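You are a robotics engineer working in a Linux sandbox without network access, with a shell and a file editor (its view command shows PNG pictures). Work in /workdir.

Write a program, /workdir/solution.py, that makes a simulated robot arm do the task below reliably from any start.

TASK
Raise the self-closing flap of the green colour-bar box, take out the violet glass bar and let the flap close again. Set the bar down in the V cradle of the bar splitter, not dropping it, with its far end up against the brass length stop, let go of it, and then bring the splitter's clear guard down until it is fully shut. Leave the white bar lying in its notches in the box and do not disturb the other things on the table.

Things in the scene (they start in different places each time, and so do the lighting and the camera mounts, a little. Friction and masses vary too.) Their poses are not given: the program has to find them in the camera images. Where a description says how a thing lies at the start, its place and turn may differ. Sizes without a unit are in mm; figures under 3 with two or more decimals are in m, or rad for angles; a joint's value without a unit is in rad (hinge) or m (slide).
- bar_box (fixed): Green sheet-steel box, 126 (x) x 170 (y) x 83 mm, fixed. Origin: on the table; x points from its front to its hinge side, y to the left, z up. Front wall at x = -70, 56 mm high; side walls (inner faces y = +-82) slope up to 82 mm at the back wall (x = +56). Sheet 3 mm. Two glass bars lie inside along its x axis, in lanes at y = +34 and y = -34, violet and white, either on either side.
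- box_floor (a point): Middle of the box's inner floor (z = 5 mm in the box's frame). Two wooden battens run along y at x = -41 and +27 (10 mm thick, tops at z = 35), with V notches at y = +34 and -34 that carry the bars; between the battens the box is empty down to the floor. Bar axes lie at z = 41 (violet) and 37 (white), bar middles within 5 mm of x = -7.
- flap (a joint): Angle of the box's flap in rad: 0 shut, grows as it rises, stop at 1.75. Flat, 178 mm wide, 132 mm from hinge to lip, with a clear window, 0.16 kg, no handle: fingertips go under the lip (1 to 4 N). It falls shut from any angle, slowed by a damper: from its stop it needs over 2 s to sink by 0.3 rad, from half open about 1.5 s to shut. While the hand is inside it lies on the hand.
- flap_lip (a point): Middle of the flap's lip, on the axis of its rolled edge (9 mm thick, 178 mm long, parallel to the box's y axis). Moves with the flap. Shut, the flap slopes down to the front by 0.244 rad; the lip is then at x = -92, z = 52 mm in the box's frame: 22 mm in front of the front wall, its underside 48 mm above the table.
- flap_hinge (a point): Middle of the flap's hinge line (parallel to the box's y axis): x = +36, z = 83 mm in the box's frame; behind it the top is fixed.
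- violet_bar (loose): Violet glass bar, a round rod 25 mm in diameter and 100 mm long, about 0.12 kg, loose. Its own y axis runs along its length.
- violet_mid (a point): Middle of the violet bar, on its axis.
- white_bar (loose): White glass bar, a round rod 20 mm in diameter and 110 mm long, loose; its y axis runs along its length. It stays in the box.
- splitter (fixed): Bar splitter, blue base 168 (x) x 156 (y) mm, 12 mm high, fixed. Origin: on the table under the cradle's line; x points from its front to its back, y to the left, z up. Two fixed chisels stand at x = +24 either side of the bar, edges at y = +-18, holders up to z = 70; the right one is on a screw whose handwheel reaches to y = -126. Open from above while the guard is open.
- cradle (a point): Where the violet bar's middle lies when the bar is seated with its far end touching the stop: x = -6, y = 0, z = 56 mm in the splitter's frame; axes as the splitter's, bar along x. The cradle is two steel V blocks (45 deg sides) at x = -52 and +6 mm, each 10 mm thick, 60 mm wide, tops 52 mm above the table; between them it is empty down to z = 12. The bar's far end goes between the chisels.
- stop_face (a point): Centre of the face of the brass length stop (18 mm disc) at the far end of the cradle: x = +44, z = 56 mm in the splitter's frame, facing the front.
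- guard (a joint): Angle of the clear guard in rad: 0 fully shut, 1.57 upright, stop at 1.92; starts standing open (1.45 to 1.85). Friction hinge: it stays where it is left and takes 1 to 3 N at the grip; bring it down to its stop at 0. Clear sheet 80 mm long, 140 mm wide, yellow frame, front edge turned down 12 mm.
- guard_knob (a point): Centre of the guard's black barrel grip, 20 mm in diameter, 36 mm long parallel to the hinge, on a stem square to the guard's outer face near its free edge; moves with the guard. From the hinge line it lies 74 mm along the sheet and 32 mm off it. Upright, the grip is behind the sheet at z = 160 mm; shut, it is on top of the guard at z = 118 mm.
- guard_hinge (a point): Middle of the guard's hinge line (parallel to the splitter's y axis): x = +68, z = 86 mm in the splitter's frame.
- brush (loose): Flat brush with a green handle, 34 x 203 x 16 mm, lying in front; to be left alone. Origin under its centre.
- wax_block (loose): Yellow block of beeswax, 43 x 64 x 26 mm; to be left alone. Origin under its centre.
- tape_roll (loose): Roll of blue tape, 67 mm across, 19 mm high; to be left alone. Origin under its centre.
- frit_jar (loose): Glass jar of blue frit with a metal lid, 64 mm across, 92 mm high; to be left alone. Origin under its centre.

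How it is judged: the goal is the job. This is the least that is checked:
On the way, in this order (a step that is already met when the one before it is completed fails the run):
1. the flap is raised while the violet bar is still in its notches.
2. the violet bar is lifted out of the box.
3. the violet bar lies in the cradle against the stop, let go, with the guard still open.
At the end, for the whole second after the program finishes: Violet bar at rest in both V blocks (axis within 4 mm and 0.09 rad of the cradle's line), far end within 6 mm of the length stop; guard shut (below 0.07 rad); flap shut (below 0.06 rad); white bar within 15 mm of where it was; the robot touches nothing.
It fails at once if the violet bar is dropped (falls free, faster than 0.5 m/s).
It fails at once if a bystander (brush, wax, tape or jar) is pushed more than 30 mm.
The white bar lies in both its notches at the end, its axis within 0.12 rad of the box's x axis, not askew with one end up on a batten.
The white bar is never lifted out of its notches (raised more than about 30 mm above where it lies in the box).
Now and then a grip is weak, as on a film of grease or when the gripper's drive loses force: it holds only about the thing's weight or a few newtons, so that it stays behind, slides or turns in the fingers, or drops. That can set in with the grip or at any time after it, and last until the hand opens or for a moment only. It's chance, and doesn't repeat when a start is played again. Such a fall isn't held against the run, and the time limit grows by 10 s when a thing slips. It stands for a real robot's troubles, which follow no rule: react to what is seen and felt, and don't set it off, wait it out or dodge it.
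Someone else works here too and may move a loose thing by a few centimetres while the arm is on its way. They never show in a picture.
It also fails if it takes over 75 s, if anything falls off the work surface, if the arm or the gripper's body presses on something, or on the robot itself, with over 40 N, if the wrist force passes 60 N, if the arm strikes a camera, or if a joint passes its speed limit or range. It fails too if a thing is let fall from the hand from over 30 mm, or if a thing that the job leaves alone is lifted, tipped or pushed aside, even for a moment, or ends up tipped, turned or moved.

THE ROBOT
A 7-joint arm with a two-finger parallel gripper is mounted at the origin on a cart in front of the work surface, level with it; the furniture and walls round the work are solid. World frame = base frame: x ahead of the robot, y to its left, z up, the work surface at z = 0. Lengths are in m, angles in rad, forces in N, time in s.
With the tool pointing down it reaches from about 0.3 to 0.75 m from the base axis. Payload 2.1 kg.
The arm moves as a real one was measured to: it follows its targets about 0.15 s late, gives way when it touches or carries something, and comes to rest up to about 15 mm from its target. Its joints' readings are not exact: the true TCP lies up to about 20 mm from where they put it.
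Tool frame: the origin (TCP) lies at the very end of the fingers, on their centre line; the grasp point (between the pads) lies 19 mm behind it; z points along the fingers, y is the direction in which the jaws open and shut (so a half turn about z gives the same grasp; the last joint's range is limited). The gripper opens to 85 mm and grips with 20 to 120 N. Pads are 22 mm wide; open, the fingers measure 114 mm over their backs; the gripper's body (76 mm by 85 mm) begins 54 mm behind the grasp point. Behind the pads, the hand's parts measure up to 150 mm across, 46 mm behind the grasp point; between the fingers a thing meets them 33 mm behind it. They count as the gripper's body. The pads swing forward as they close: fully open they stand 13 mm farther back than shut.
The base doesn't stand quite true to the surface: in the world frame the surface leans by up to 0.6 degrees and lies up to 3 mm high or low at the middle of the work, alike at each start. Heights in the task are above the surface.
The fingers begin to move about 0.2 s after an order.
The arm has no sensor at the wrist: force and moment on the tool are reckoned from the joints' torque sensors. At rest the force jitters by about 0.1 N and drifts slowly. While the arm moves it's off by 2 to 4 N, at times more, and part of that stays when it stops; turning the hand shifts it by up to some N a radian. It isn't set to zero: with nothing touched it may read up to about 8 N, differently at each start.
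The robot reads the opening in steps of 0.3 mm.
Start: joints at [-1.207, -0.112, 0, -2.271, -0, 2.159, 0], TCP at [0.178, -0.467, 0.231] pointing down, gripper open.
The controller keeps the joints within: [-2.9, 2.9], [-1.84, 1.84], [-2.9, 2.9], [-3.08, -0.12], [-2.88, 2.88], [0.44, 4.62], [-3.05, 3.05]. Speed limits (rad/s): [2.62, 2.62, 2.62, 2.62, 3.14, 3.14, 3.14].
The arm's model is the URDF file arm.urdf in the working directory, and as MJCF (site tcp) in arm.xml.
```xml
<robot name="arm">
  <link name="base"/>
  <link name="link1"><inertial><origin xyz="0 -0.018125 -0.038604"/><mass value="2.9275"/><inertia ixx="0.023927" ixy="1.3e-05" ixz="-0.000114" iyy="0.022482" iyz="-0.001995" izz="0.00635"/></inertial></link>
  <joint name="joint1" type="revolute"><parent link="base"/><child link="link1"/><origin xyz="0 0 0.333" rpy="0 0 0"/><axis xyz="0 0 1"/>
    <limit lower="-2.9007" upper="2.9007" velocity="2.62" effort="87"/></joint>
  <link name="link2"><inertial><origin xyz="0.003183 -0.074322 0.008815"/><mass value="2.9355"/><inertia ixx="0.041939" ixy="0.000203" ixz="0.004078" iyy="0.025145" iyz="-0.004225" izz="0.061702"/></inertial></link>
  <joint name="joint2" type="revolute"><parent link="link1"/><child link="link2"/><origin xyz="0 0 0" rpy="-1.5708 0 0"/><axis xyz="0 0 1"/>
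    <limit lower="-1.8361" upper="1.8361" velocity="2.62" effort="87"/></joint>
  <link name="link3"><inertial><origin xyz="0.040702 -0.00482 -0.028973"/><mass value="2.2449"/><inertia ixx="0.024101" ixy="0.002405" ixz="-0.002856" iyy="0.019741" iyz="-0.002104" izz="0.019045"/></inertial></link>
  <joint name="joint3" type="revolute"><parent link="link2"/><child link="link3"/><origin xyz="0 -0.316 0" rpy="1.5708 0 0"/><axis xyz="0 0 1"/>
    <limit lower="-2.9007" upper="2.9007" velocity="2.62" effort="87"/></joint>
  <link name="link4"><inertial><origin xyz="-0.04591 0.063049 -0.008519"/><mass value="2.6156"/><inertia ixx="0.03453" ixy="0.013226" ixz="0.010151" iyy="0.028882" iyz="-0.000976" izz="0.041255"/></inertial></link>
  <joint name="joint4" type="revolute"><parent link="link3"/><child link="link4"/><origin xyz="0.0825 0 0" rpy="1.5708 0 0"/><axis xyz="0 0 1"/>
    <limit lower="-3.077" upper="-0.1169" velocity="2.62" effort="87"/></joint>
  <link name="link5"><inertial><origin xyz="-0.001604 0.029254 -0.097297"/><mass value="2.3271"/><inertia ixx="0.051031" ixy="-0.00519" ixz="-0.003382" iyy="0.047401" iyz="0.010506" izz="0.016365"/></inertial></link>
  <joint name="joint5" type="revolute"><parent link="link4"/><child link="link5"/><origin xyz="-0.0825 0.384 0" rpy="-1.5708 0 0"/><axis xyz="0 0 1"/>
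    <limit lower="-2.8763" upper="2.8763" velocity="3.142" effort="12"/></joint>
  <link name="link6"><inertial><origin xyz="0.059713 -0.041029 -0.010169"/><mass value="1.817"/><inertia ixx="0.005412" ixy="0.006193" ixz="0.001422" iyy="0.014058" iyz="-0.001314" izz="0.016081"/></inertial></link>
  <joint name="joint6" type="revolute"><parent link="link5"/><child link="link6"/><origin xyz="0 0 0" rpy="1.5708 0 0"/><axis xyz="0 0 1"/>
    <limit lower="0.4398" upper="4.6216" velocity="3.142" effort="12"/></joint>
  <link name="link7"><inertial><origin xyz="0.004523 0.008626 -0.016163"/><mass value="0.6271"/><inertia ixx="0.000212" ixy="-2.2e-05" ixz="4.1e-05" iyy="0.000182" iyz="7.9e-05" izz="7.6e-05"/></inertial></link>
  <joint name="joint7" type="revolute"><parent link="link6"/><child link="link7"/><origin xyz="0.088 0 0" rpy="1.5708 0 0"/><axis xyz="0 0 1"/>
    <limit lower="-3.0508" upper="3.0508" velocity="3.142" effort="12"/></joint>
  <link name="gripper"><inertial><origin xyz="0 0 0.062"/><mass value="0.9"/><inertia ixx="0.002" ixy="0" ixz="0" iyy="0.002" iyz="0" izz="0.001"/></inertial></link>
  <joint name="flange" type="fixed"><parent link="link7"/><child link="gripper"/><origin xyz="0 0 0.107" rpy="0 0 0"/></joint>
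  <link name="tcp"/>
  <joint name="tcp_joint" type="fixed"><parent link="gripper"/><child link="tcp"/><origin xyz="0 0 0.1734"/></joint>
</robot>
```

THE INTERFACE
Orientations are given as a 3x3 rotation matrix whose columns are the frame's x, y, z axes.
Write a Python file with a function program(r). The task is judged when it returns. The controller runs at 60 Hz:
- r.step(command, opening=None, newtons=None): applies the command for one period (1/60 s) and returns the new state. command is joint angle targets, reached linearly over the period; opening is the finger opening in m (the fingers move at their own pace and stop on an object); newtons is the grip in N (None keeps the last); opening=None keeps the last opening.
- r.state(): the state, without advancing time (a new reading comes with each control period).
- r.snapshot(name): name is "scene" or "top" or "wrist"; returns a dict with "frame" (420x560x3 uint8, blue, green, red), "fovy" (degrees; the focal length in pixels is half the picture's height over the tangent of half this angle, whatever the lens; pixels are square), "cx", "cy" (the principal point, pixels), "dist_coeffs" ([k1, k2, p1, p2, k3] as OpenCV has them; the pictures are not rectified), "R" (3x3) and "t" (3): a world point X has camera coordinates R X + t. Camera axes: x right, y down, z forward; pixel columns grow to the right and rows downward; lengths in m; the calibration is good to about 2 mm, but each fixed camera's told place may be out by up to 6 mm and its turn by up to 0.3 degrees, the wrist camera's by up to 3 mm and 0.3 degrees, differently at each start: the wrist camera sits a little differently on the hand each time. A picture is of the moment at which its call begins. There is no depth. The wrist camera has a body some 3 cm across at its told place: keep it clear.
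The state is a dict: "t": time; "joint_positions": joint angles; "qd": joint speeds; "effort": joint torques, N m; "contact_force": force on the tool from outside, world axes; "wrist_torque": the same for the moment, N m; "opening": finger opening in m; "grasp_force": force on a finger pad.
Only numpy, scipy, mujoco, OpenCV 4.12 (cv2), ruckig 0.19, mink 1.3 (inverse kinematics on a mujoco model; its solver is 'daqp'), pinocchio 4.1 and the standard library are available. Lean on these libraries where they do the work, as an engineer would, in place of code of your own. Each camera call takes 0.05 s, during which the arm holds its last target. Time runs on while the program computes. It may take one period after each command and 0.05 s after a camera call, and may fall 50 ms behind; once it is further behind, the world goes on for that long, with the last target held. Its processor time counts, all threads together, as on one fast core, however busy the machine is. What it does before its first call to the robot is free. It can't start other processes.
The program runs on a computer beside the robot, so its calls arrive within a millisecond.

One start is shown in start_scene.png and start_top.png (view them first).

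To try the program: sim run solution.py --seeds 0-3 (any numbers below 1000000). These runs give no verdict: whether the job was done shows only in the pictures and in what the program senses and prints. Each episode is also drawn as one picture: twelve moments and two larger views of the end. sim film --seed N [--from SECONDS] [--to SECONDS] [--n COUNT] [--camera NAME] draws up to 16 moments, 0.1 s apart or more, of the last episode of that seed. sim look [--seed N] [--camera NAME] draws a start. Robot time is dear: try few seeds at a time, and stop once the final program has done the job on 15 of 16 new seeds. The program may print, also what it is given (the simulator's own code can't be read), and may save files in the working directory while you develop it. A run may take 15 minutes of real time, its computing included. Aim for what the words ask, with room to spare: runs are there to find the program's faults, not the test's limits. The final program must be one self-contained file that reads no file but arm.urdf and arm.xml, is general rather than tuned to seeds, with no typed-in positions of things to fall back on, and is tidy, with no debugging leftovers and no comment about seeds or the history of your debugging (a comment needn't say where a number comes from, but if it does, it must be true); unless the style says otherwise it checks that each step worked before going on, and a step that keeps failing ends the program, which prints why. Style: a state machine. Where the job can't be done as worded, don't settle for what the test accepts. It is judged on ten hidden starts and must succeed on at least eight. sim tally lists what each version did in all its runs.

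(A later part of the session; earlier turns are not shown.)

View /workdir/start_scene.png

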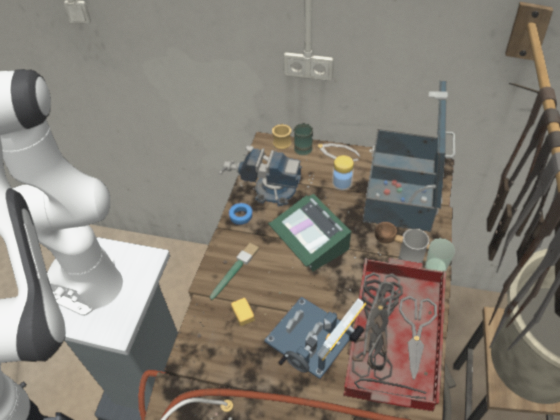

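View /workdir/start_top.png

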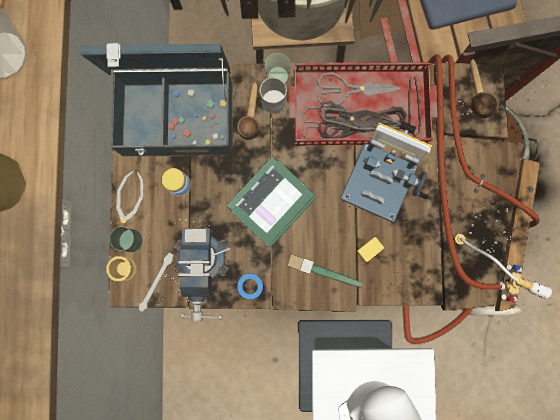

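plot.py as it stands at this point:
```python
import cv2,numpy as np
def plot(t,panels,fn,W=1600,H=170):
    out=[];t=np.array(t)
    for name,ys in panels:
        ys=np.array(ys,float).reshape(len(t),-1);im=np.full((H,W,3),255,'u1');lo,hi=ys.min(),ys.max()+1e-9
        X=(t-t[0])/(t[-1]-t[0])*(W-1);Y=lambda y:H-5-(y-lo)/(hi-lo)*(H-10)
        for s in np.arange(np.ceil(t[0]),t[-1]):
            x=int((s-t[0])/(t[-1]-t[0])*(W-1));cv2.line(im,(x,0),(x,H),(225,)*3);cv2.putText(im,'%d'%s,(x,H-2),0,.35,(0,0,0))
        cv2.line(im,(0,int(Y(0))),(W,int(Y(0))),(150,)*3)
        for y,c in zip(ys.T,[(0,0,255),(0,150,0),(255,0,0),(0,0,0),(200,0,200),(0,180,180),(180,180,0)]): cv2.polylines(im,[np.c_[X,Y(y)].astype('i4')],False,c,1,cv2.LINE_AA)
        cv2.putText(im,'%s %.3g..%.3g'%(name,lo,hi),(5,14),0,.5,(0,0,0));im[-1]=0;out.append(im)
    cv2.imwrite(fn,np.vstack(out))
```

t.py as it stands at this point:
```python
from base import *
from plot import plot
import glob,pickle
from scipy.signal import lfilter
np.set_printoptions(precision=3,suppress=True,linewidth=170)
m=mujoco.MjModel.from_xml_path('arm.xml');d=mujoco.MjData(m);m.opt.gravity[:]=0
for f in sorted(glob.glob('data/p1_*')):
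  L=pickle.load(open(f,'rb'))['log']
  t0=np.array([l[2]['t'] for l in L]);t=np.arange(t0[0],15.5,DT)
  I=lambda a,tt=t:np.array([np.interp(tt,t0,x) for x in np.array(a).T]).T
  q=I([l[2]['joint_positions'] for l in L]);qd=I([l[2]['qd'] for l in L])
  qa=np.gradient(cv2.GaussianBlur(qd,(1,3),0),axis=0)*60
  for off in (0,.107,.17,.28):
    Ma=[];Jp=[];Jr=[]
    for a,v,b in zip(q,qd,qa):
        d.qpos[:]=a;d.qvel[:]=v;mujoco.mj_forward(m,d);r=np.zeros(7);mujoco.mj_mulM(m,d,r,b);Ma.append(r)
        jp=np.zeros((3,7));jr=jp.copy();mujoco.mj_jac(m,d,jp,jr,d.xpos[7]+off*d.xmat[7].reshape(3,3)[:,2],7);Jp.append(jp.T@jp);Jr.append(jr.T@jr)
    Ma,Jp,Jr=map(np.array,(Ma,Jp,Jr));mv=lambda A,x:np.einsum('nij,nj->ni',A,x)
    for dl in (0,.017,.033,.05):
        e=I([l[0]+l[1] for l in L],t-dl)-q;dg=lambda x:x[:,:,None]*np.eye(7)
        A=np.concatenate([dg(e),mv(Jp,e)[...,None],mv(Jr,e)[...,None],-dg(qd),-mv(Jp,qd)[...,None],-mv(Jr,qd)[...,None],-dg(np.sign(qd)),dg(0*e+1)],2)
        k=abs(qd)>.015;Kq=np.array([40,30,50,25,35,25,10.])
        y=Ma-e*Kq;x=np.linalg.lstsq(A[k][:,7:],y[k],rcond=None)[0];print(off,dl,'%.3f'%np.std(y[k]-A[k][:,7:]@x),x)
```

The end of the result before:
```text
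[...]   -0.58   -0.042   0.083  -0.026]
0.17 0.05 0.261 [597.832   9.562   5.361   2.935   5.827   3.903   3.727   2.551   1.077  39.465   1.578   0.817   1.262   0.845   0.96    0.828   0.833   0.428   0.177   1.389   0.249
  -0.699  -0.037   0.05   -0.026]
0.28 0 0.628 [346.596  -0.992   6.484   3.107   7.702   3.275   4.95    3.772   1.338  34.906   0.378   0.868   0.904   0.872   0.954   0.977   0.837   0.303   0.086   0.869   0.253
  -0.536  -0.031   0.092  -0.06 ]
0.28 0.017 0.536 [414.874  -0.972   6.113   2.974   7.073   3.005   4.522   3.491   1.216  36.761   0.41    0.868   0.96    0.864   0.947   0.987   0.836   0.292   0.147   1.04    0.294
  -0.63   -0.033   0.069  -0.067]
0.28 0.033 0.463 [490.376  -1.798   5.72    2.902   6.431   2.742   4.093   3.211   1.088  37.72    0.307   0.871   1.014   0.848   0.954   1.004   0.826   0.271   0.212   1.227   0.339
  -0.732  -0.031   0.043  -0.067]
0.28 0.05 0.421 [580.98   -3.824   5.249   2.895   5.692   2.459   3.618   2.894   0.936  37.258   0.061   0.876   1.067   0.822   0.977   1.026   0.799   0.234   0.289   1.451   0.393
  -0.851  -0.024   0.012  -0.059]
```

```bash
cd /workdir; sed -i 's/for off in (0,.107,.17,.28)/for off in (.107,.14)/; s/for dl in (0,.017,.033,.05)/for dl in (.058,.067,.075,.083,.1)/' t.py; python3 t.py
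```

```text
0.107 0.058 0.267 [646.945  12.111   5.165   3.352   5.612   4.719   3.64    2.267   1.009  39.153   1.722   0.763   1.353   0.768   0.923   0.751   0.863   0.456   0.152   1.437   0.211
  -0.64   -0.035   0.074  -0.011]
0.107 0.067 0.250 [714.322  13.08    4.904   3.487   5.203   4.745   3.355   2.061   0.941  38.233   1.681   0.773   1.414   0.741   0.929   0.758   0.866   0.467   0.219   1.587   0.256
  -0.705  -0.029   0.053  -0.001]
0.107 0.075 0.262 [771.009  13.687   4.644   3.612   4.814   4.748   3.09    1.871   0.875  36.299   1.601   0.785   1.462   0.713   0.937   0.765   0.866   0.473   0.282   1.714   0.298
  -0.759  -0.023   0.036   0.01 ]
0.107 0.083 0.303 [833.454  14.212   4.382   3.787   4.423   4.774   2.828   1.68    0.807  33.861   1.496   0.797   1.512   0.68    0.946   0.771   0.864   0.478   0.352   1.854   0.349
  -0.819  -0.016   0.016   0.022]
0.107 0.1 0.440 [947.613  14.757   3.757   4.159   3.541   4.753   2.253   1.266   0.65   25.007   1.192   0.829   1.589   0.606   0.96    0.784   0.856   0.481   0.501   2.12    0.467
  -0.927   0.002  -0.02    0.052]
0.14 0.058 0.240 [645.377  11.293   5.149   3.365   5.553   4.42    3.488   2.292   1.02   38.648   1.667   0.809   1.305   0.788   0.916   0.823   0.843   0.441   0.188   1.465   0.235
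  -0.681  -0.039   0.055  -0.022]
0.14 0.067 0.221 [711.475  12.088   4.884   3.494   5.14    4.418   3.201   2.089   0.951  37.637   1.618   0.822   1.359   0.762   0.922   0.832   0.844   0.45    0.257   1.614   0.279
  -0.747  -0.032   0.034  -0.012]
0.14 0.075 0.235 [766.785  12.545   4.621   3.613   4.749   4.396   2.934   1.902   0.885  35.629   1.533   0.837   1.401   0.737   0.928   0.84    0.842   0.454   0.321   1.74    0.321
  -0.802  -0.025   0.016  -0.002]
0.14 0.083 0.279 [827.471  12.909   4.357   3.779   4.355   4.395   2.671   1.714   0.816  33.115   1.425   0.853   1.443   0.707   0.936   0.847   0.838   0.456   0.392   1.879   0.37
  -0.862  -0.016  -0.003   0.01 ]
0.14 0.1 0.423 [937.206  13.155   3.725   4.126   3.469   4.326   2.095   1.305   0.657  24.172   1.127   0.89    1.507   0.638   0.946   0.861   0.827   0.454   0.541   2.139   0.485
  -0.968   0.005  -0.038   0.037]
0.107 0.058 0.237 [646.299  13.913   5.156   2.747   5.598   4.429   3.6     2.305   1.067  39.435   1.899   0.773   1.437   0.799   0.93    0.762   0.9     0.486   0.161   1.422   0.21
  -0.668  -0.046   0.066   0.005]
0.107 0.067 0.215 [713.603  14.617   4.897   2.813   5.187   4.469   3.323   2.094   1.006  38.462   1.827   0.774   1.512   0.769   0.943   0.766   0.897   0.489   0.212   1.575   0.247
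  -0.739  -0.041   0.044   0.012]
0.107 0.075 0.228 [770.066  14.957   4.641   2.878   4.799   4.483   3.067   1.899   0.947  36.476   1.717   0.776   1.571   0.74    0.957   0.771   0.891   0.489   0.26    1.704   0.28
  -0.798  -0.035   0.026   0.021]
0.107 0.083 0.273 [832.032  15.185   4.383   2.981   4.407   4.518   2.814   1.703   0.887  33.97    1.584   0.777   1.633   0.706   0.974   0.775   0.882   0.488   0.312   1.846   0.319
  -0.862  -0.028   0.005   0.033]
0.107 0.1 0.420 [944.069  15.076   3.768   3.194   3.523   4.512   2.257   1.28    0.749  24.962   1.228   0.781   1.737   0.632   1.004   0.783   0.859   0.479   0.417   2.111   0.409
  -0.978  -0.009  -0.033   0.063]
0.14 0.058 0.212 [649.445  12.209   5.146   2.882   5.52    4.169   3.53    2.326   1.045  39.165   1.753   0.799   1.371   0.817   0.954   0.795   0.857   0.461   0.19    1.473   0.243
  -0.715  -0.038   0.048  -0.011]
0.14 0.067 0.189 [715.853  12.665   4.886   2.954   5.103   4.183   3.252   2.117   0.981  38.079   1.672   0.802   1.437   0.79    0.97    0.801   0.85    0.461   0.242   1.627   0.279
  -0.787  -0.032   0.026  -0.004]
0.14 0.075 0.205 [771.181  12.802   4.629   3.021   4.709   4.175   2.994   1.926   0.919  35.986   1.56    0.804   1.488   0.764   0.985   0.806   0.84    0.459   0.289   1.756   0.311
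  -0.847  -0.025   0.007   0.004]
0.14 0.083 0.256 [831.589  12.818   4.369   3.125   4.312   4.186   2.739   1.733   0.857  33.367   1.427   0.807   1.542   0.732   1.002   0.811   0.827   0.455   0.34    1.897   0.349
  -0.912  -0.017  -0.013   0.015]
0.14 0.1 0.411 [939.16   12.351   3.751   3.328   3.421   4.134   2.18    1.315   0.713  24.166   1.091   0.813   1.629   0.664   1.032   0.822   0.799   0.441   0.443   2.157   0.437
  -1.026   0.003  -0.049   0.043]
```

```bash
cd /workdir; cat > p1_motion.py <<'E'
"""Take the violet bar out of the flap box, seat it in the splitter and shut the guard.

The top camera finds the two fixtures roughly. Before each close move the wrist camera
fits their edges, so that the errors of the joint readings cancel. The job itself is the
state machine in Job. Poses are 4x4 matrices in m; fixture geometry is written in mm.
"""
from collections import deque, namedtuple

import cv2
import mink
import mujoco
import numpy as np
from ruckig import InputParameter, Ruckig, Trajectory
from scipy.interpolate import CubicSpline, PchipInterpolator
from scipy.optimize import least_squares
from scipy.spatial.transform import Rotation

cv2.setNumThreads(1)

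DT = 1 / 60
MM = 1e-3
X, Y, Z = np.eye(3)


class Failure(Exception):
    """The job cannot go on."""


# ---------------------------------------------------------------- geometry

def pose(p=(0, 0, 0), rotvec=(0, 0, 0)):
    T = np.eye(4)
    T[:3, :3] = Rotation.from_rotvec(rotvec).as_matrix()
    T[:3, 3] = p
    return T


def apply(T, points):
    return points @ T[:3, :3].T + T[:3, 3]


def unit(v):
    return v / np.linalg.norm(v, axis=-1, keepdims=True)


def hand(x, y, z, tilt=0.0, heading=0.0):
    """TCP pose in a fixture's frame (mm, degrees). The camera is on the front side, and
    tilt leans the hand to the front, so that the fingers point down and to the back."""
    return (pose(np.array([x, y, z]) * MM, np.radians(heading) * Z)
            @ pose(rotvec=-np.radians(tilt) * Y) @ pose(rotvec=np.pi * X))


# ---------------------------------------------------------------- arm

class Arm:
    """Cartesian moves on a soft arm, with feed-forward for its damping and friction."""

    # The arm's impedance, fitted to recorded moves: joint terms and terms at the flange.
    JOINT_STIFFNESS = np.diag([40.0, 30, 50, 25, 35, 25, 10])
    JOINT_DAMPING = np.diag([4.7, 3.2, 5.0, 4.5, 3.2, 2.0, 1.0])
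    FLANGE_STIFFNESS = np.diag([730.0] * 3 + [14.0] * 3)
    FLANGE_DAMPING = np.diag([37.0] * 3 + [1.7] * 3)
    FRICTION = np.array([0.78, 1.45, 0.77, 0.94, 0.77, 0.87, 0.47])
    STEADY_TORQUE = np.array([0.2, 1.5, 0.25, -0.75, 0, 0, 0])
    DELAY_STEPS = 4
    JOINT_SPEED = 1.3
    JOINT_ACCELERATION = 4.0
    FORCE_LIMIT = 22.0

    def __init__(self, robot):
        self.model = mujoco.MjModel.from_xml_path("arm.xml")
        self.data = mujoco.MjData(self.model)
        self.config = mink.Configuration(self.model)
        self.reach = mink.FrameTask("tcp", "site", position_cost=1.0, orientation_cost=0.3)
        # Keeps the arm near its upright plane and the wrist from flipping over.
        self.posture = mink.PostureTask(self.model, np.array([2, 0, 2, 0, 3, 0, 0]) * 1e-3)
        self.limits = [mink.ConfigurationLimit(self.model, min_distance_from_limits=0.08)]
        self.robot = robot
        self.state = robot.state()
        self.q = np.array(self.state["joint_positions"])
        self.history = deque([self.q] * (self.DELAY_STEPS + 1), self.DELAY_STEPS + 1)
        self.trim = np.zeros(7)
        self.forces = deque([self.state["contact_force"]], 6)

    @property
    def force(self):
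        return np.mean(self.forces, axis=0)

    @property
    def tcp(self):
        return self.fk(self.state["joint_positions"])

    @property
    def target(self):
        return self.fk(self.q)

    def fk(self, q):
        self.data.qpos[:] = q
        mujoco.mj_kinematics(self.model, self.data)
        T = np.eye(4)
        T[:3, :3] = self.data.site_xmat[0].reshape(3, 3)
        T[:3, 3] = self.data.site_xpos[0]
        return T

    def ik(self, T, seed):
        self.config.update(seed)
        self.reach.set_target(mink.SE3.from_matrix(T))
        self.posture.set_target(np.r_[np.arctan2(T[1, 3], T[0, 3]), np.zeros(6)])
        for _ in range(30):
            v = mink.solve_ik(self.config, [self.reach, self.posture], 1.0, "daqp",
                              damping=1e-5, limits=self.limits)
            self.config.integrate_inplace(v, min(1.0, 0.2 / (np.abs(v).max() + 1e-9)))
            if np.abs(v).max() < 2e-3:
                break
        if np.linalg.norm(self.reach.compute_error(self.config)[:3]) > 3 * MM:
            raise Failure(f"the point {np.round(T[:3, 3], 3)} is out of reach")
        return self.config.q.copy()

    def step(self, qd=np.zeros(7), qdd=np.zeros(7), soft=False, **fingers):
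        """One period towards self.q. A soft step does not fight a position error."""
        model, data = self.model, self.data
        data.qpos[:] = self.q
        mujoco.mj_forward(model, data)
        J, inertial = np.zeros((6, 7)), np.zeros(7)
        flange = model.body("gripper").id
        mujoco.mj_jacBody(model, data, J[:3], J[3:], flange)
        mujoco.mj_mulM(model, data, inertial, qdd)
        stiffness = self.JOINT_STIFFNESS + J.T @ self.FLANGE_STIFFNESS @ J
        damping = self.JOINT_DAMPING + J.T @ self.FLANGE_DAMPING @ J

        error = np.zeros(7) if soft else self.history[0] - self.state["joint_positions"]
        self.trim += DT * (2.0 * stiffness @ error - 1.5 * self.trim)
        self.trim = np.clip(self.trim, -1.5 * self.FRICTION, 1.5 * self.FRICTION)
        torque = (inertial + damping @ qd + self.STEADY_TORQUE + self.trim
                  + self.FRICTION * np.tanh(qd / 0.015 + error / 0.005))
        command = self.q + np.linalg.solve(stiffness, torque) + 0.3 * error
        self.state = self.robot.step(command, **fingers)
        self.history.append(self.q)
        self.forces.append(self.state["contact_force"])

    def wait(self, seconds, soft=False):
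        for _ in range(round(seconds / DT)):
            self.step(soft=soft)

    def settle(self):
        for i in range(40):
            self.step()
            off = np.linalg.norm(self.tcp[:3, 3] - self.target[:3, 3])
            if i > 7 and off < 1.5 * MM and np.abs(self.state["qd"]).max() < 0.015:
                break

    def relax(self):
        """Take the pose the arm is really in as its target."""
        self.q = self.ik(self.tcp, self.q)
        self.history.extend([self.q] * self.history.maxlen)

    def fingers(self, opening, newtons=None, wait=True, soft=False):
        self.step(soft=soft, opening=opening * MM, newtons=newtons)
        readings = deque(maxlen=7)
        for i in range(120 if wait else 0):
            self.step(soft=soft)
            readings.append(self.state["opening"])
            if i > 22 and np.ptp(readings) < 0.4 * MM:
                break

    def move(self, *poses, speed=0.3, soft=False, until=None):
        """Pass smoothly through the poses. Returns False if the move was cut short,
        by until() or by too large a force."""
        start = self.target
        knots = np.array([
            np.r_[T[:3, 3], 0.2 * Rotation.from_matrix(T[:3, :3] @ start[:3, :3].T).as_rotvec()]
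            for T in (start, *poses)])
        along = np.r_[0, np.cumsum(np.linalg.norm(np.diff(knots, axis=0), axis=1) + 1e-4)]
        samples = np.linspace(0, along[-1], int(np.clip(along[-1] / 0.012, 3, 30)))
        joints = [self.q]
        for knot in PchipInterpolator(along, knots)(samples[1:]):
            T = pose(knot[:3], knot[3:] / 0.2)
            T[:3, :3] = T[:3, :3] @ start[:3, :3]
            joints.append(self.ik(T, joints[-1]))
        return self._follow(CubicSpline(samples, joints), speed, soft, until)

    def swing(self, T):
        """A long move through free space, straight in the joints."""
        goal = self.ik(T, self.q + np.r_[np.arctan2(T[1, 3], T[0, 3]) - self.q[0], np.zeros(6)])
        return self._follow(CubicSpline([0, 1], [self.q, goal]), np.inf, False, None)

    def _follow(self, path, speed, soft, until):
        rate = np.abs(path(path.x, 1)).max() + 1e-6
        limits = InputParameter(1)
        limits.current_position, limits.target_position = [0.0], [path.x[-1]]
        limits.max_velocity = [min(speed, self.JOINT_SPEED / rate)]
        limits.max_acceleration = [min(3 * speed + 0.1, self.JOINT_ACCELERATION / rate)]
        limits.max_jerk = [7 * limits.max_acceleration[0]]
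        timing = Trajectory(1)
        Ruckig(1).calculate(limits, timing)
        times = np.arange(-1, timing.duration / DT + 2) * DT
        q = path([timing.at_time(t)[0][0] for t in np.clip(times, 0, timing.duration)])
        qd = np.gradient(q, DT, axis=0)
        qdd = np.clip(np.gradient(qd, DT, axis=0), -6, 6)

        rest = self.force
        for k in range(1, len(q)):
            self.q = q[k]
            self.step(qd[k], qdd[k], soft)
            if np.linalg.norm(self.force - rest) > self.FORCE_LIMIT or (until and until()):
                self.relax()
                return False
        return True
E
cat > fake.py <<'E'
import numpy as np,mujoco
from collections import deque
class Fake:
    def __init__(s,fs=1.,off=1.):
        s.m=m=mujoco.MjModel.from_xml_path('arm.xml');m.opt.gravity[:]=0;m.opt.timestep=1/960
        m.dof_frictionloss[:]=np.array([.78,1.45,.77,.95,.77,.88,.48])*fs;m.dof_solimp[:,:2]=.99;s.off=off
        s.d=mujoco.MjData(m);s.d.qpos[:]=[-1.207,-.112,0,-2.271,0,2.159,0];s.c=s.d.qpos.copy();s.buf=deque([s.c]*55);s.log=[]
    def state(s): return dict(t=s.d.time,joint_positions=s.d.qpos.copy(),qd=s.d.qvel.copy(),contact_force=np.zeros(3),opening=.05,grasp_force=0)
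    def step(s,c,**k):
        m,d=s.m,s.d
        for i in range(16):
            s.buf.append(s.c+(c-s.c)*(i+1)/16);u=s.buf.popleft();J=np.zeros((6,7));mujoco.mj_step1(m,d);mujoco.mj_jacBody(m,d,J[:3],J[3:],8)
            K=np.diag([40,30,50,25,35,25,10.])+J.T@np.diag([750]*3+[15]*3)@J;D=np.diag([4.7,3,5,4.5,3.1,2,1])+J.T@np.diag([37]*3+[2]*3)@J
            d.qfrc_applied[:]=K@(u-d.qpos)-D@d.qvel-s.off*np.array([.25,1.6,.28,-.77,0,0,0]);mujoco.mj_step2(m,d)
        s.c=c.copy();return s.state()
E
cat > t.py <<'E'
from p1_motion import *
from fake import Fake
from plot import plot
P=[]
for fs,off in ((1,1),(.7,.5),(1.3,1.3)):
    a=Arm(Fake(fs,off));L=[];st=a.step
    def step(*x,**k):
        st(*x,**k);L.append(np.r_[a.state['t'],1000*(a.tcp[:3,3]-a.fk(a.history[0])[:3,3]),a.state['qd']])
    a.step=step
    B=pose((.54,.28,0),.9*Z);S=pose((.56,-.02,0),-.4*Z)
    a.move(pose((0,0,.1))@a.target);a.swing(S@hand(0,0,240,8));a.settle()
    a.move(B@hand(-10,0,200,15),B@hand(-10,0,130,15));a.settle();a.wait(1)
    a.move(B@hand(-125,0,75,52,-12));a.settle();print(a.q)
    a.move(B@hand(-112,0,42,52,-12),B@hand(-84,0,24,52,-12),speed=.08);a.settle()
    a.move(*[B@hand(*w) for w in [(-85,0,90,48,-12),(-45,0,165,35,-6),(5,0,192,20)]],speed=.12)
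    a.move(*[B@hand(*w) for w in [(-30,34,100,23),(-3,34,32,23)]],speed=.2);a.settle()
    a.move(*[B@hand(*w) for w in [(-4,34,56,9),(-30,34,62,9),(-70,34,100,12),(-160,34,105,23)]],speed=.15)
    a.move(S@hand(-16,0,110,23));a.settle();a.move(S@hand(-16,0,46,23),speed=.06);a.settle();a.wait(1)
    L=np.array(L);P+=[('err',L[:,1:4])]
    t=L[:,0]
    plot(t,[P[-1],('qd',L[:,4:])],f'pics/f{len(P)}.png')
cv2.imwrite('pics/a.png',np.vstack([cv2.imread(f'pics/f{i}.png') for i in (1,2,3)]))
E
python3 t.py
```

View /workdir/pics/a.png

```text
[ 0.40667233  0.09137142 -0.11916138 -2.67099827  2.52533029  2.56336666
 -2.85399755]
[ 0.40667233  0.09137142 -0.11916138 -2.67099827  2.52533029  2.56336666
 -2.85399755]
[ 0.40667233  0.09137142 -0.11916138 -2.67099827  2.52533029  2.56336666
 -2.85399755]
```

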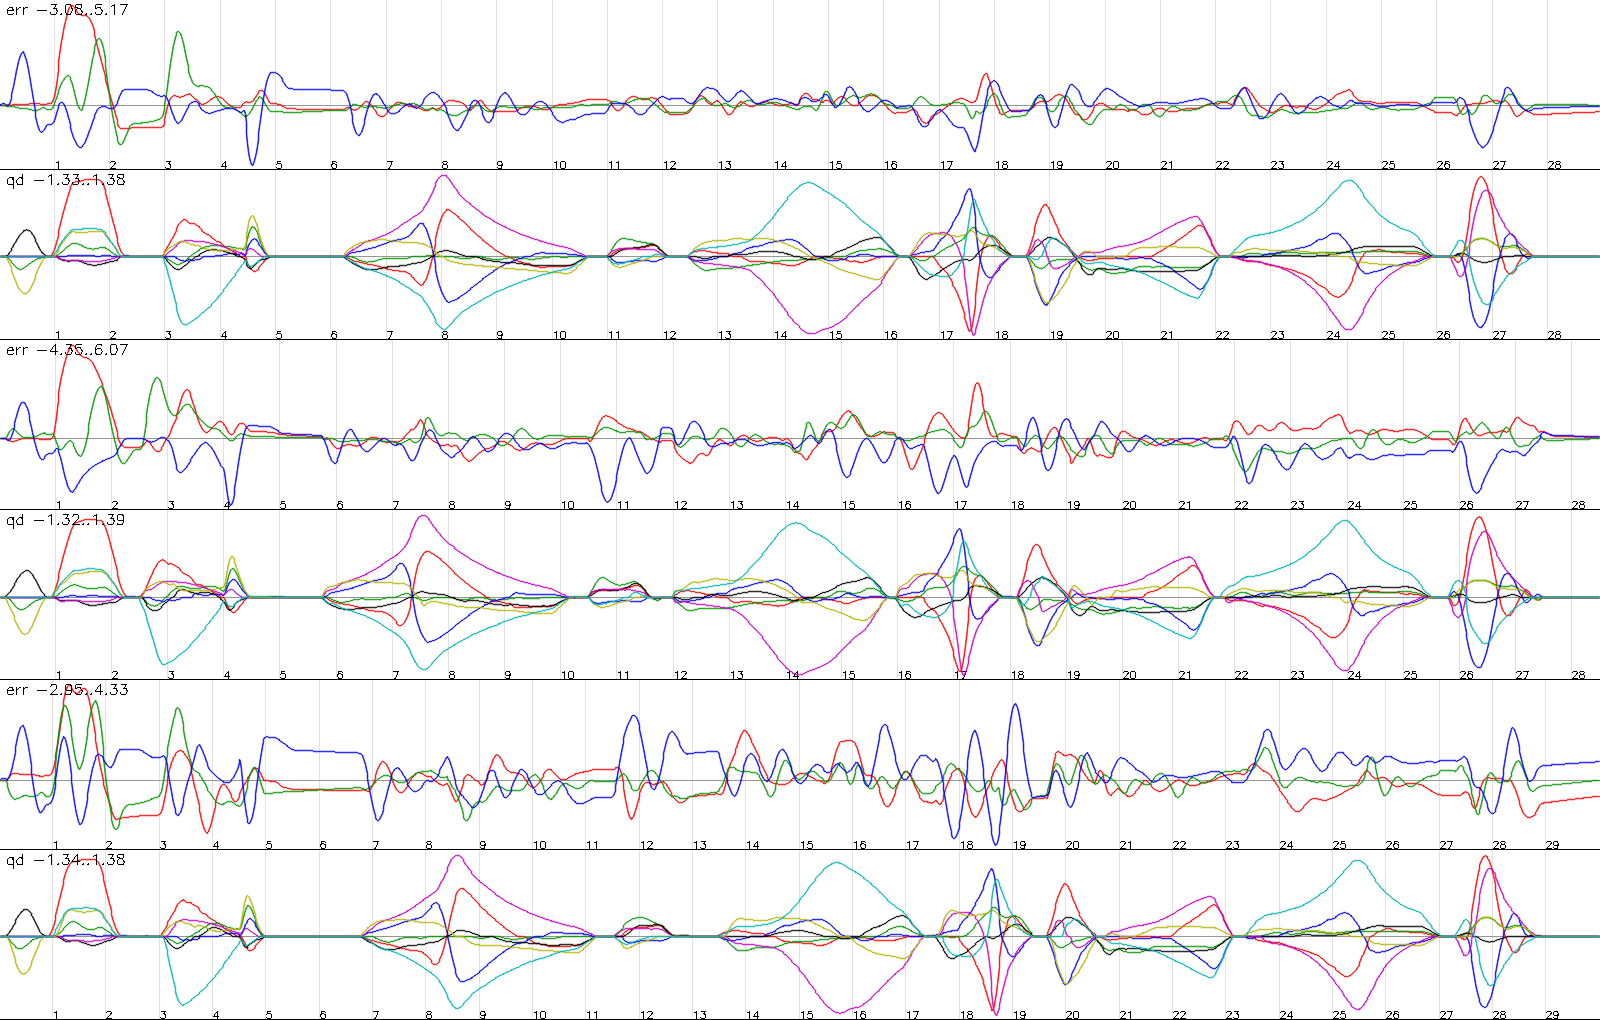

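```bash
cd /workdir; python3 - <<'E'
s=open('p1_motion.py').read()
s=s.replace("np.array([2, 0, 2, 0, 3, 0, 0]) * 1e-3","np.array([1.5, 0, 1.5, 0, 5, 0, 0]) * 1e-3")
s=s.replace("""        return self._follow(CubicSpline(samples, joints), speed, soft, until)
""","""        return self._follow(joints, samples[1] / speed, soft, until)
""")
s=s.replace("self._follow(CubicSpline([0, 1], [self.q, goal]), np.inf, False, None)","self._follow([self.q, goal], DT, False, None)")
a=s.index("    def _follow");b=s.index("        timing = Traj")
s=s[:a]+'''    def _follow(self, joints, interval, soft, until):
        """Run through joint samples, interval seconds apart unless a joint needs longer."""
        needed = np.abs(np.diff(joints, axis=0)).max(axis=1) / self.JOINT_SPEED
        path = CubicSpline(np.r_[0, np.cumsum(np.hypot(interval, needed))], joints)
        limits = InputParameter(1)
        limits.current_position, limits.target_position = [0.0], [path.x[-1]]
        limits.max_velocity, limits.max_acceleration, limits.max_jerk = [1.0], [3.5], [25.0]
'''+s[b:]
s=s.replace("    JOINT_ACCELERATION = 4.0\n","").replace("JOINT_SPEED = 1.3","JOINT_SPEED = 1.4")
open('p1_motion.py','w').write(s)
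E
cat > t.py <<'E'
from p1_motion import *
from fake import Fake
from plot import plot
import time
np.set_printoptions(precision=2,suppress=True,linewidth=170)
P=[]
for B,S in ((pose((.52,.26,0),1.*Z),pose((.52,.02,0),-.55*Z)),(pose((.6,.33,0),.62*Z),pose((.6,-.06,0),-.2*Z)),(pose((.59,.26,0),1.*Z),pose((.6,.02,0),-.55*Z))):
    a=Arm(Fake());L=[];st=a.step
    def step(*x,**k):
        st(*x,**k);L.append(np.r_[a.state['t'],1000*(a.tcp[:3,3]-a.fk(a.history[0])[:3,3]),a.state['qd'],a.q])
    a.step=step
    p=apply(B,np.array([-.092,0,0]));h=np.degrees(np.arctan2(p[1],p[0])-np.arctan2(B[1,0],B[0,0]));print(h)
    a.move(pose((0,0,.1))@a.target);a.swing(S@hand(0,0,240,8));a.settle()
    a.move(B@hand(-10,0,200,10),B@hand(-10,0,130,10));a.settle();a.wait(1)
    a.move(B@hand(-70,0,115,20,h),B@hand(-120,0,65,50,h));a.settle();print(a.q)
    a.move(B@hand(-112,0,42,50,h),B@hand(-84,0,24,50,h),speed=.08);a.settle();print(a.q)
    a.move(*[B@hand(*w) for w in [(-85,0,90,45,h),(-45,0,165,30,h),(5,0,192,15,h/2)]],speed=.12)
    a.move(*[B@hand(*w) for w in [(-30,34,100,22),(-3,34,32,22)]],speed=.2);a.settle();print(a.q)
    a.move(*[B@hand(*w) for w in [(-4,34,56,8),(-30,34,62,8),(-70,34,100,8),(-160,34,105,8)]],speed=.15)
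    a.move(S@hand(-16,0,110,12));a.settle();a.move(S@hand(-16,0,70,22),S@hand(-16,0,46,22),speed=.06);a.settle();print(a.q);a.wait(1)
    L=np.array(L);P+=[('err',L[:,1:4])]
    t=L[:,0]
    plot(t,[P[-1],('qd',L[:,4:11]),('q',L[:,11:])],f'pics/f{len(P)}.png',H=140)
cv2.imwrite('pics/a.png',np.vstack([cv2.imread(f'pics/f{i}.png') for i in (1,2,3)]))
E
python3 t.py
```

View /workdir/pics/a.png

```text
-36.07774180506613
[ 0.26  0.5   0.04 -2.89 -0.05  4.26 -0.04]
[ 0.39  0.67 -0.   -2.74  0.01  4.28  0.01]
[-0.16  0.42  0.59 -2.46  0.02  3.13 -0.67]
[ 1.09  0.34 -0.91 -2.63 -0.02  3.12  0.82]
-7.750819905467626
[ 0.46  0.52  0.01 -2.66 -0.01  4.06 -0.01]
[ 0.48  0.69  0.   -2.5   0.    4.06 -0.  ]
[ 0.49  0.56  0.06 -2.09  0.    3.03 -0.09]
[ 0.07  0.35 -0.15 -2.42 -0.01  3.15  0.14]
-38.623770771628585
[ 0.22  0.52  0.05 -2.71 -0.04  4.1  -0.04]
[ 0.35  0.68 -0.01 -2.57  0.01  4.12  0.01]
[-0.09  0.52  0.49 -2.24  0.04  3.01 -0.73]
[ 0.76  0.44 -0.63 -2.36 -0.05  3.01  0.8 ]
```

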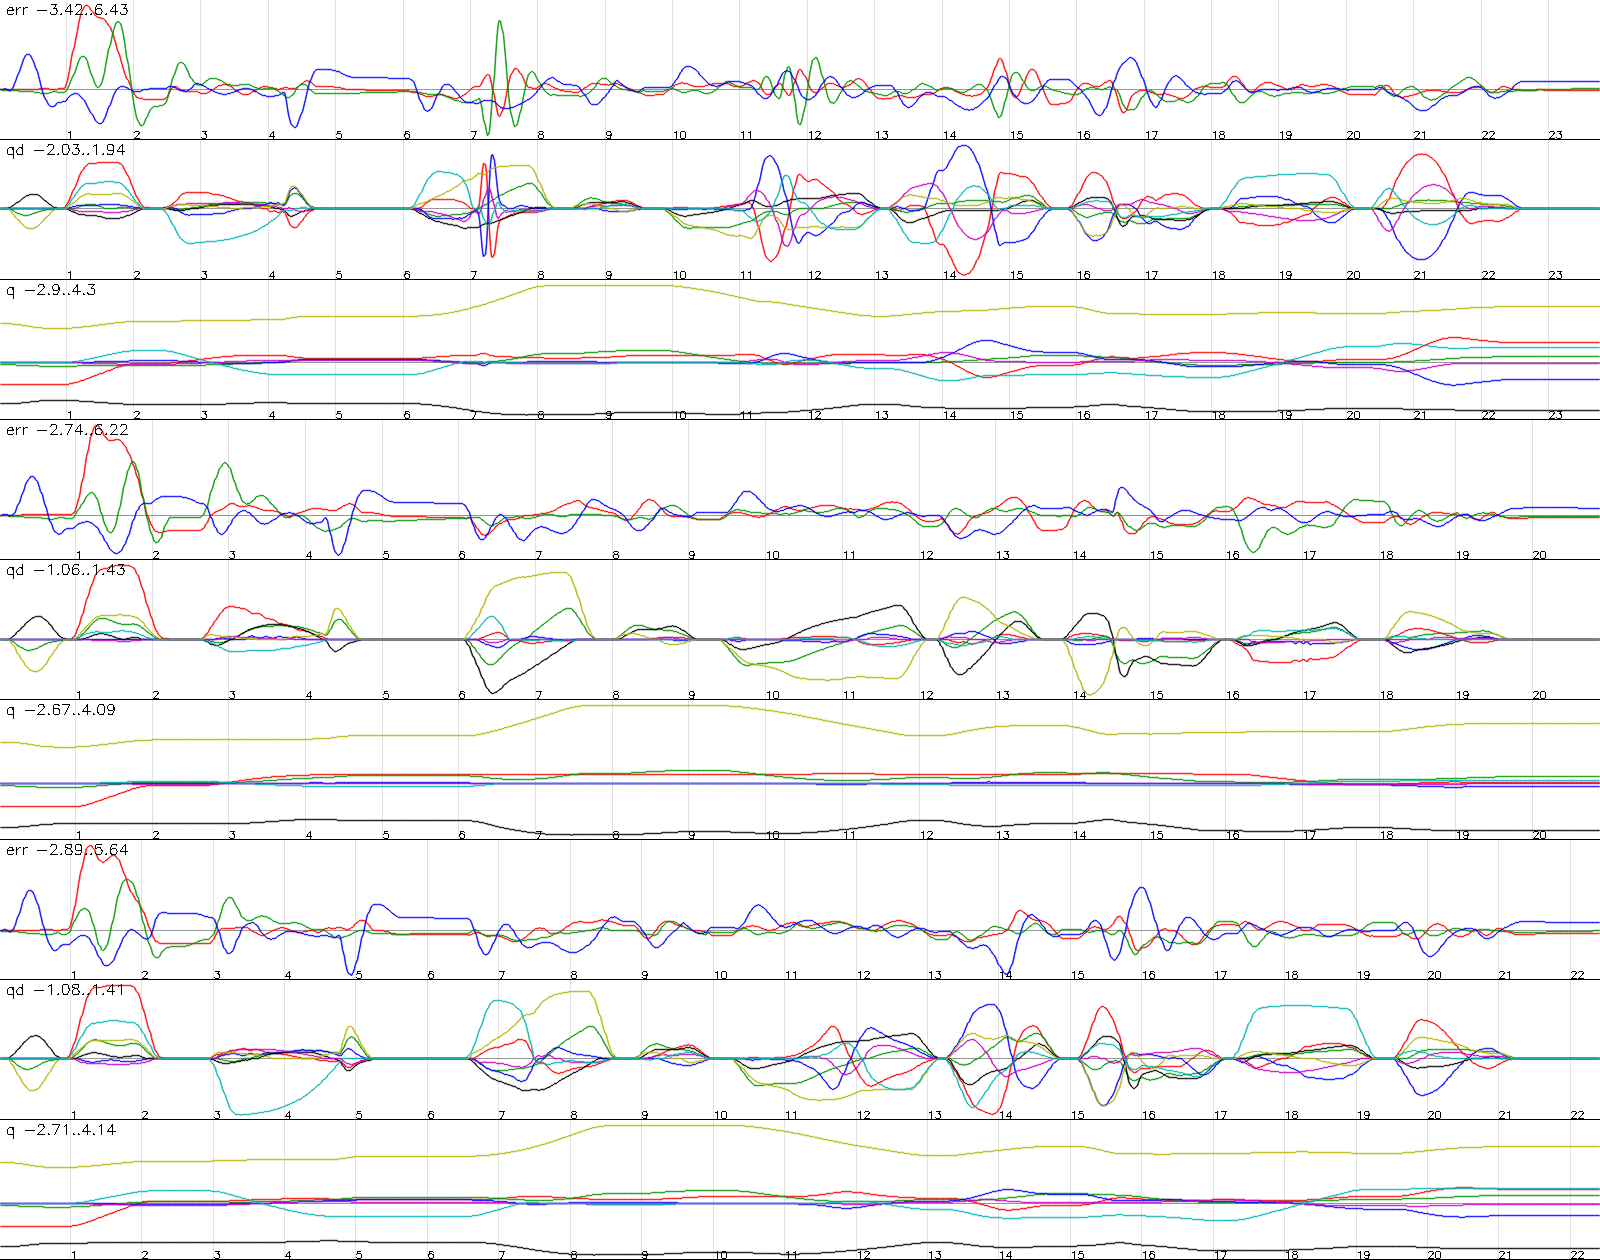

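```bash
cd /workdir; python3 - <<'E'
s=open('p1_motion.py').read()
s=s.replace("""        needed = np.abs(np.diff(joints, axis=0)).max(axis=1) / self.JOINT_SPEED
        path = CubicSpline(np.r_[0, np.cumsum(np.hypot(interval, needed))], joints)
""","""        strides = np.diff(joints, axis=0)
        bends = np.abs(np.diff(strides, axis=0)).max(axis=1)
        bends = np.maximum(np.r_[0, bends], np.r_[bends, 0])
        durations = np.sqrt(interval ** 2 + (np.abs(strides).max(axis=1) / self.JOINT_SPEED) ** 2
                            + bends / self.JOINT_ACCELERATION)
        path = CubicSpline(np.r_[0, np.cumsum(durations)], joints)
""").replace("    FORCE_LIMIT","    JOINT_ACCELERATION = 8.0\n    FORCE_LIMIT",1).replace("damping=1e-5","damping=3e-5")
open('p1_motion.py','w').write(s)
E
cat > t.py <<'E'
from p1_motion import *
from fake import Fake
import sys
np.set_printoptions(precision=2,suppress=True,linewidth=170)
k=float(sys.argv[1]);g=np.random.default_rng(0);U=g.uniform
for B,S in [(pose((.52,.26,0),1.*Z),pose((.52,.02,0),-.55*Z))]+[(pose((U(.52,.6),U(.26,.33),0),U(.62,1)*Z),pose((U(.52,.6),U(-.07,.02),0),U(-.55,-.2)*Z)) for _ in range(6)]:
    a=Arm(Fake());L=[];st=a.step
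    def step(*x,**k):
        st(*x,**k);L.append(np.r_[a.state['t'],1000*(a.tcp[:3,3]-a.fk(a.history[0])[:3,3]),a.state['qd'],a.q])
    a.step=step
    p=apply(B,np.array([-.092,0,0]));h=k*np.degrees(np.arctan2(p[1],p[0])-np.arctan2(B[1,0],B[0,0]))
    a.move(pose((0,0,.1))@a.target);a.swing(B@hand(-10,0,130,10));a.settle();L.clear();T=[a.state['t']]
    a.move(B@hand(-70,0,115,20,h),B@hand(-120,0,65,50,h));a.settle();T+=[a.state['t']]
    a.move(B@hand(-112,0,42,50,h),B@hand(-84,0,24,50,h),speed=.08);a.settle();q=a.q;T+=[a.state['t']]
    a.move(*[B@hand(*w) for w in [(-85,0,90,45,h),(-45,0,165,30,h),(5,0,192,20,0)]],speed=.15);T+=[a.state['t']]
    a.move(*[B@hand(*w) for w in [(-30,34,100,20),(-3,34,32,20)]],speed=.25);T+=[a.state['t']]
    a.move(*[B@hand(*w) for w in [(-4,34,56,8),(-30,34,62,8),(-70,34,100,8),(-160,34,105,8)]],speed=.15);T+=[a.state['t']]
    a.move(S@hand(-16,0,110,12));a.settle();a.move(S@hand(-16,0,70,20),S@hand(-16,0,46,20),speed=.06);T+=[a.state['t']]
    L=np.array(L);print(round(h),q,np.diff(T),abs(L[:,1:4]).max().round(1),abs(L[:,4:11]).max().round(2),abs(L[:,15]).max().round(2))
E
for k in 0 0.5 1; do python3 t.py $k > o$k & done; wait; tail -n 10 o0 o0.5 o1; rm o0 o0.5 o1
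```

```text
==> o0 <==
0 [-0.01  0.32  0.19 -2.52  2.07  2.5  -2.82] [2.43 1.38 3.03 2.37 2.42 4.77] 1.7 1.27 2.07
0 [-0.19  0.73  0.45 -2.63 -0.19  4.08 -0.42] [2.47 1.37 3.32 1.35 2.35 3.9 ] 2.0 1.29 0.31
0 [-0.64  0.94  0.85 -2.59 -0.12  3.84 -0.94] [2.37 1.38 2.93 1.37 2.35 4.  ] 2.0 1.19 0.24
0 [-0.95  1.04  0.99 -2.56 -0.06  3.6  -1.25] [2.47 1.37 2.83 1.42 2.32 4.22] 1.9 1.24 0.3
0 [ 0.02  0.69  0.3  -2.68 -0.18  4.17 -0.29] [2.82 1.38 4.23 1.35 2.33 4.1 ] 2.0 1.5 0.36
0 [-0.96  1.05  1.02 -2.56 -0.05  3.52 -1.33] [2.48 1.37 2.87 1.47 2.32 3.9 ] 2.0 1.21 0.27
0 [-0.3   0.77  0.55 -2.61 -0.19  4.03 -0.52] [2.38 1.37 3.1  1.35 2.35 3.85] 2.0 1.22 0.25

==> o0.5 <==
-18 [ 0.93  0.33 -0.59 -2.6   2.57  2.43 -2.75] [3.62 1.38 4.38 1.97 4.28 4.77] 1.6 1.6 2.57
-6 [ 0.15  0.68  0.19 -2.63 -0.11  4.15 -0.18] [2.35 1.38 3.23 1.35 2.35 3.9 ] 2.1 1.2 0.31
-11 [-0.07  0.72  0.39 -2.59 -0.17  4.06 -0.36] [2.32 1.37 2.97 1.37 2.35 4.  ] 2.0 1.18 0.21
-16 [-0.48  0.81  0.64 -2.58 -0.17  3.97 -0.63] [2.37 1.4  3.   1.42 2.32 4.22] 1.8 1.16 0.3
-5 [ 0.25  0.67  0.14 -2.68 -0.09  4.21 -0.14] [2.63 1.38 4.43 1.37 2.33 4.1 ] 2.2 1.52 0.28
-18 [-0.54  0.85  0.72 -2.6  -0.16  3.94 -0.73] [2.43 1.4  3.1  1.47 2.32 3.9 ] 1.8 1.16 0.29
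-7 [ 0.11  0.69  0.23 -2.61 -0.12  4.13 -0.21] [2.3  1.37 3.03 1.35 2.35 3.85] 2.1 1.2 0.17

==> o1 <==
-36 [ 0.37  0.67  0.01 -2.74  0.02  4.28 -0.  ] [2.83 1.38 4.03 2.37 2.42 4.77] 2.0 1.26 0.52
-12 [ 0.42  0.67  0.01 -2.63  0.01  4.17 -0.01] [2.13 1.38 2.65 1.35 2.35 3.9 ] 2.3 1.21 0.31
-22 [ 0.44  0.68  0.01 -2.59  0.01  4.13 -0.01] [2.25 1.38 2.85 1.35 2.35 4.  ] 2.0 1.22 0.15
-32 [ 0.35  0.68  0.01 -2.58  0.02  4.13 -0.01] [2.42 1.38 3.13 1.38 2.32 4.22] 2.0 1.22 0.3
-10 [ 0.46  0.67  0.01 -2.68  0.01  4.22 -0.01] [2.13 1.38 2.77 1.37 2.33 4.1 ] 2.2 1.22 0.28
-35 [ 0.39  0.67  0.01 -2.59  0.02  4.14 -0.01] [2.48 1.38 3.27 1.43 2.32 3.9 ] 2.0 1.22 0.24
-14 [ 0.42  0.67  0.02 -2.61  0.01  4.15 -0.01] [2.15 1.38 2.67 1.35 2.35 3.85] 2.3 1.21 0.15
```

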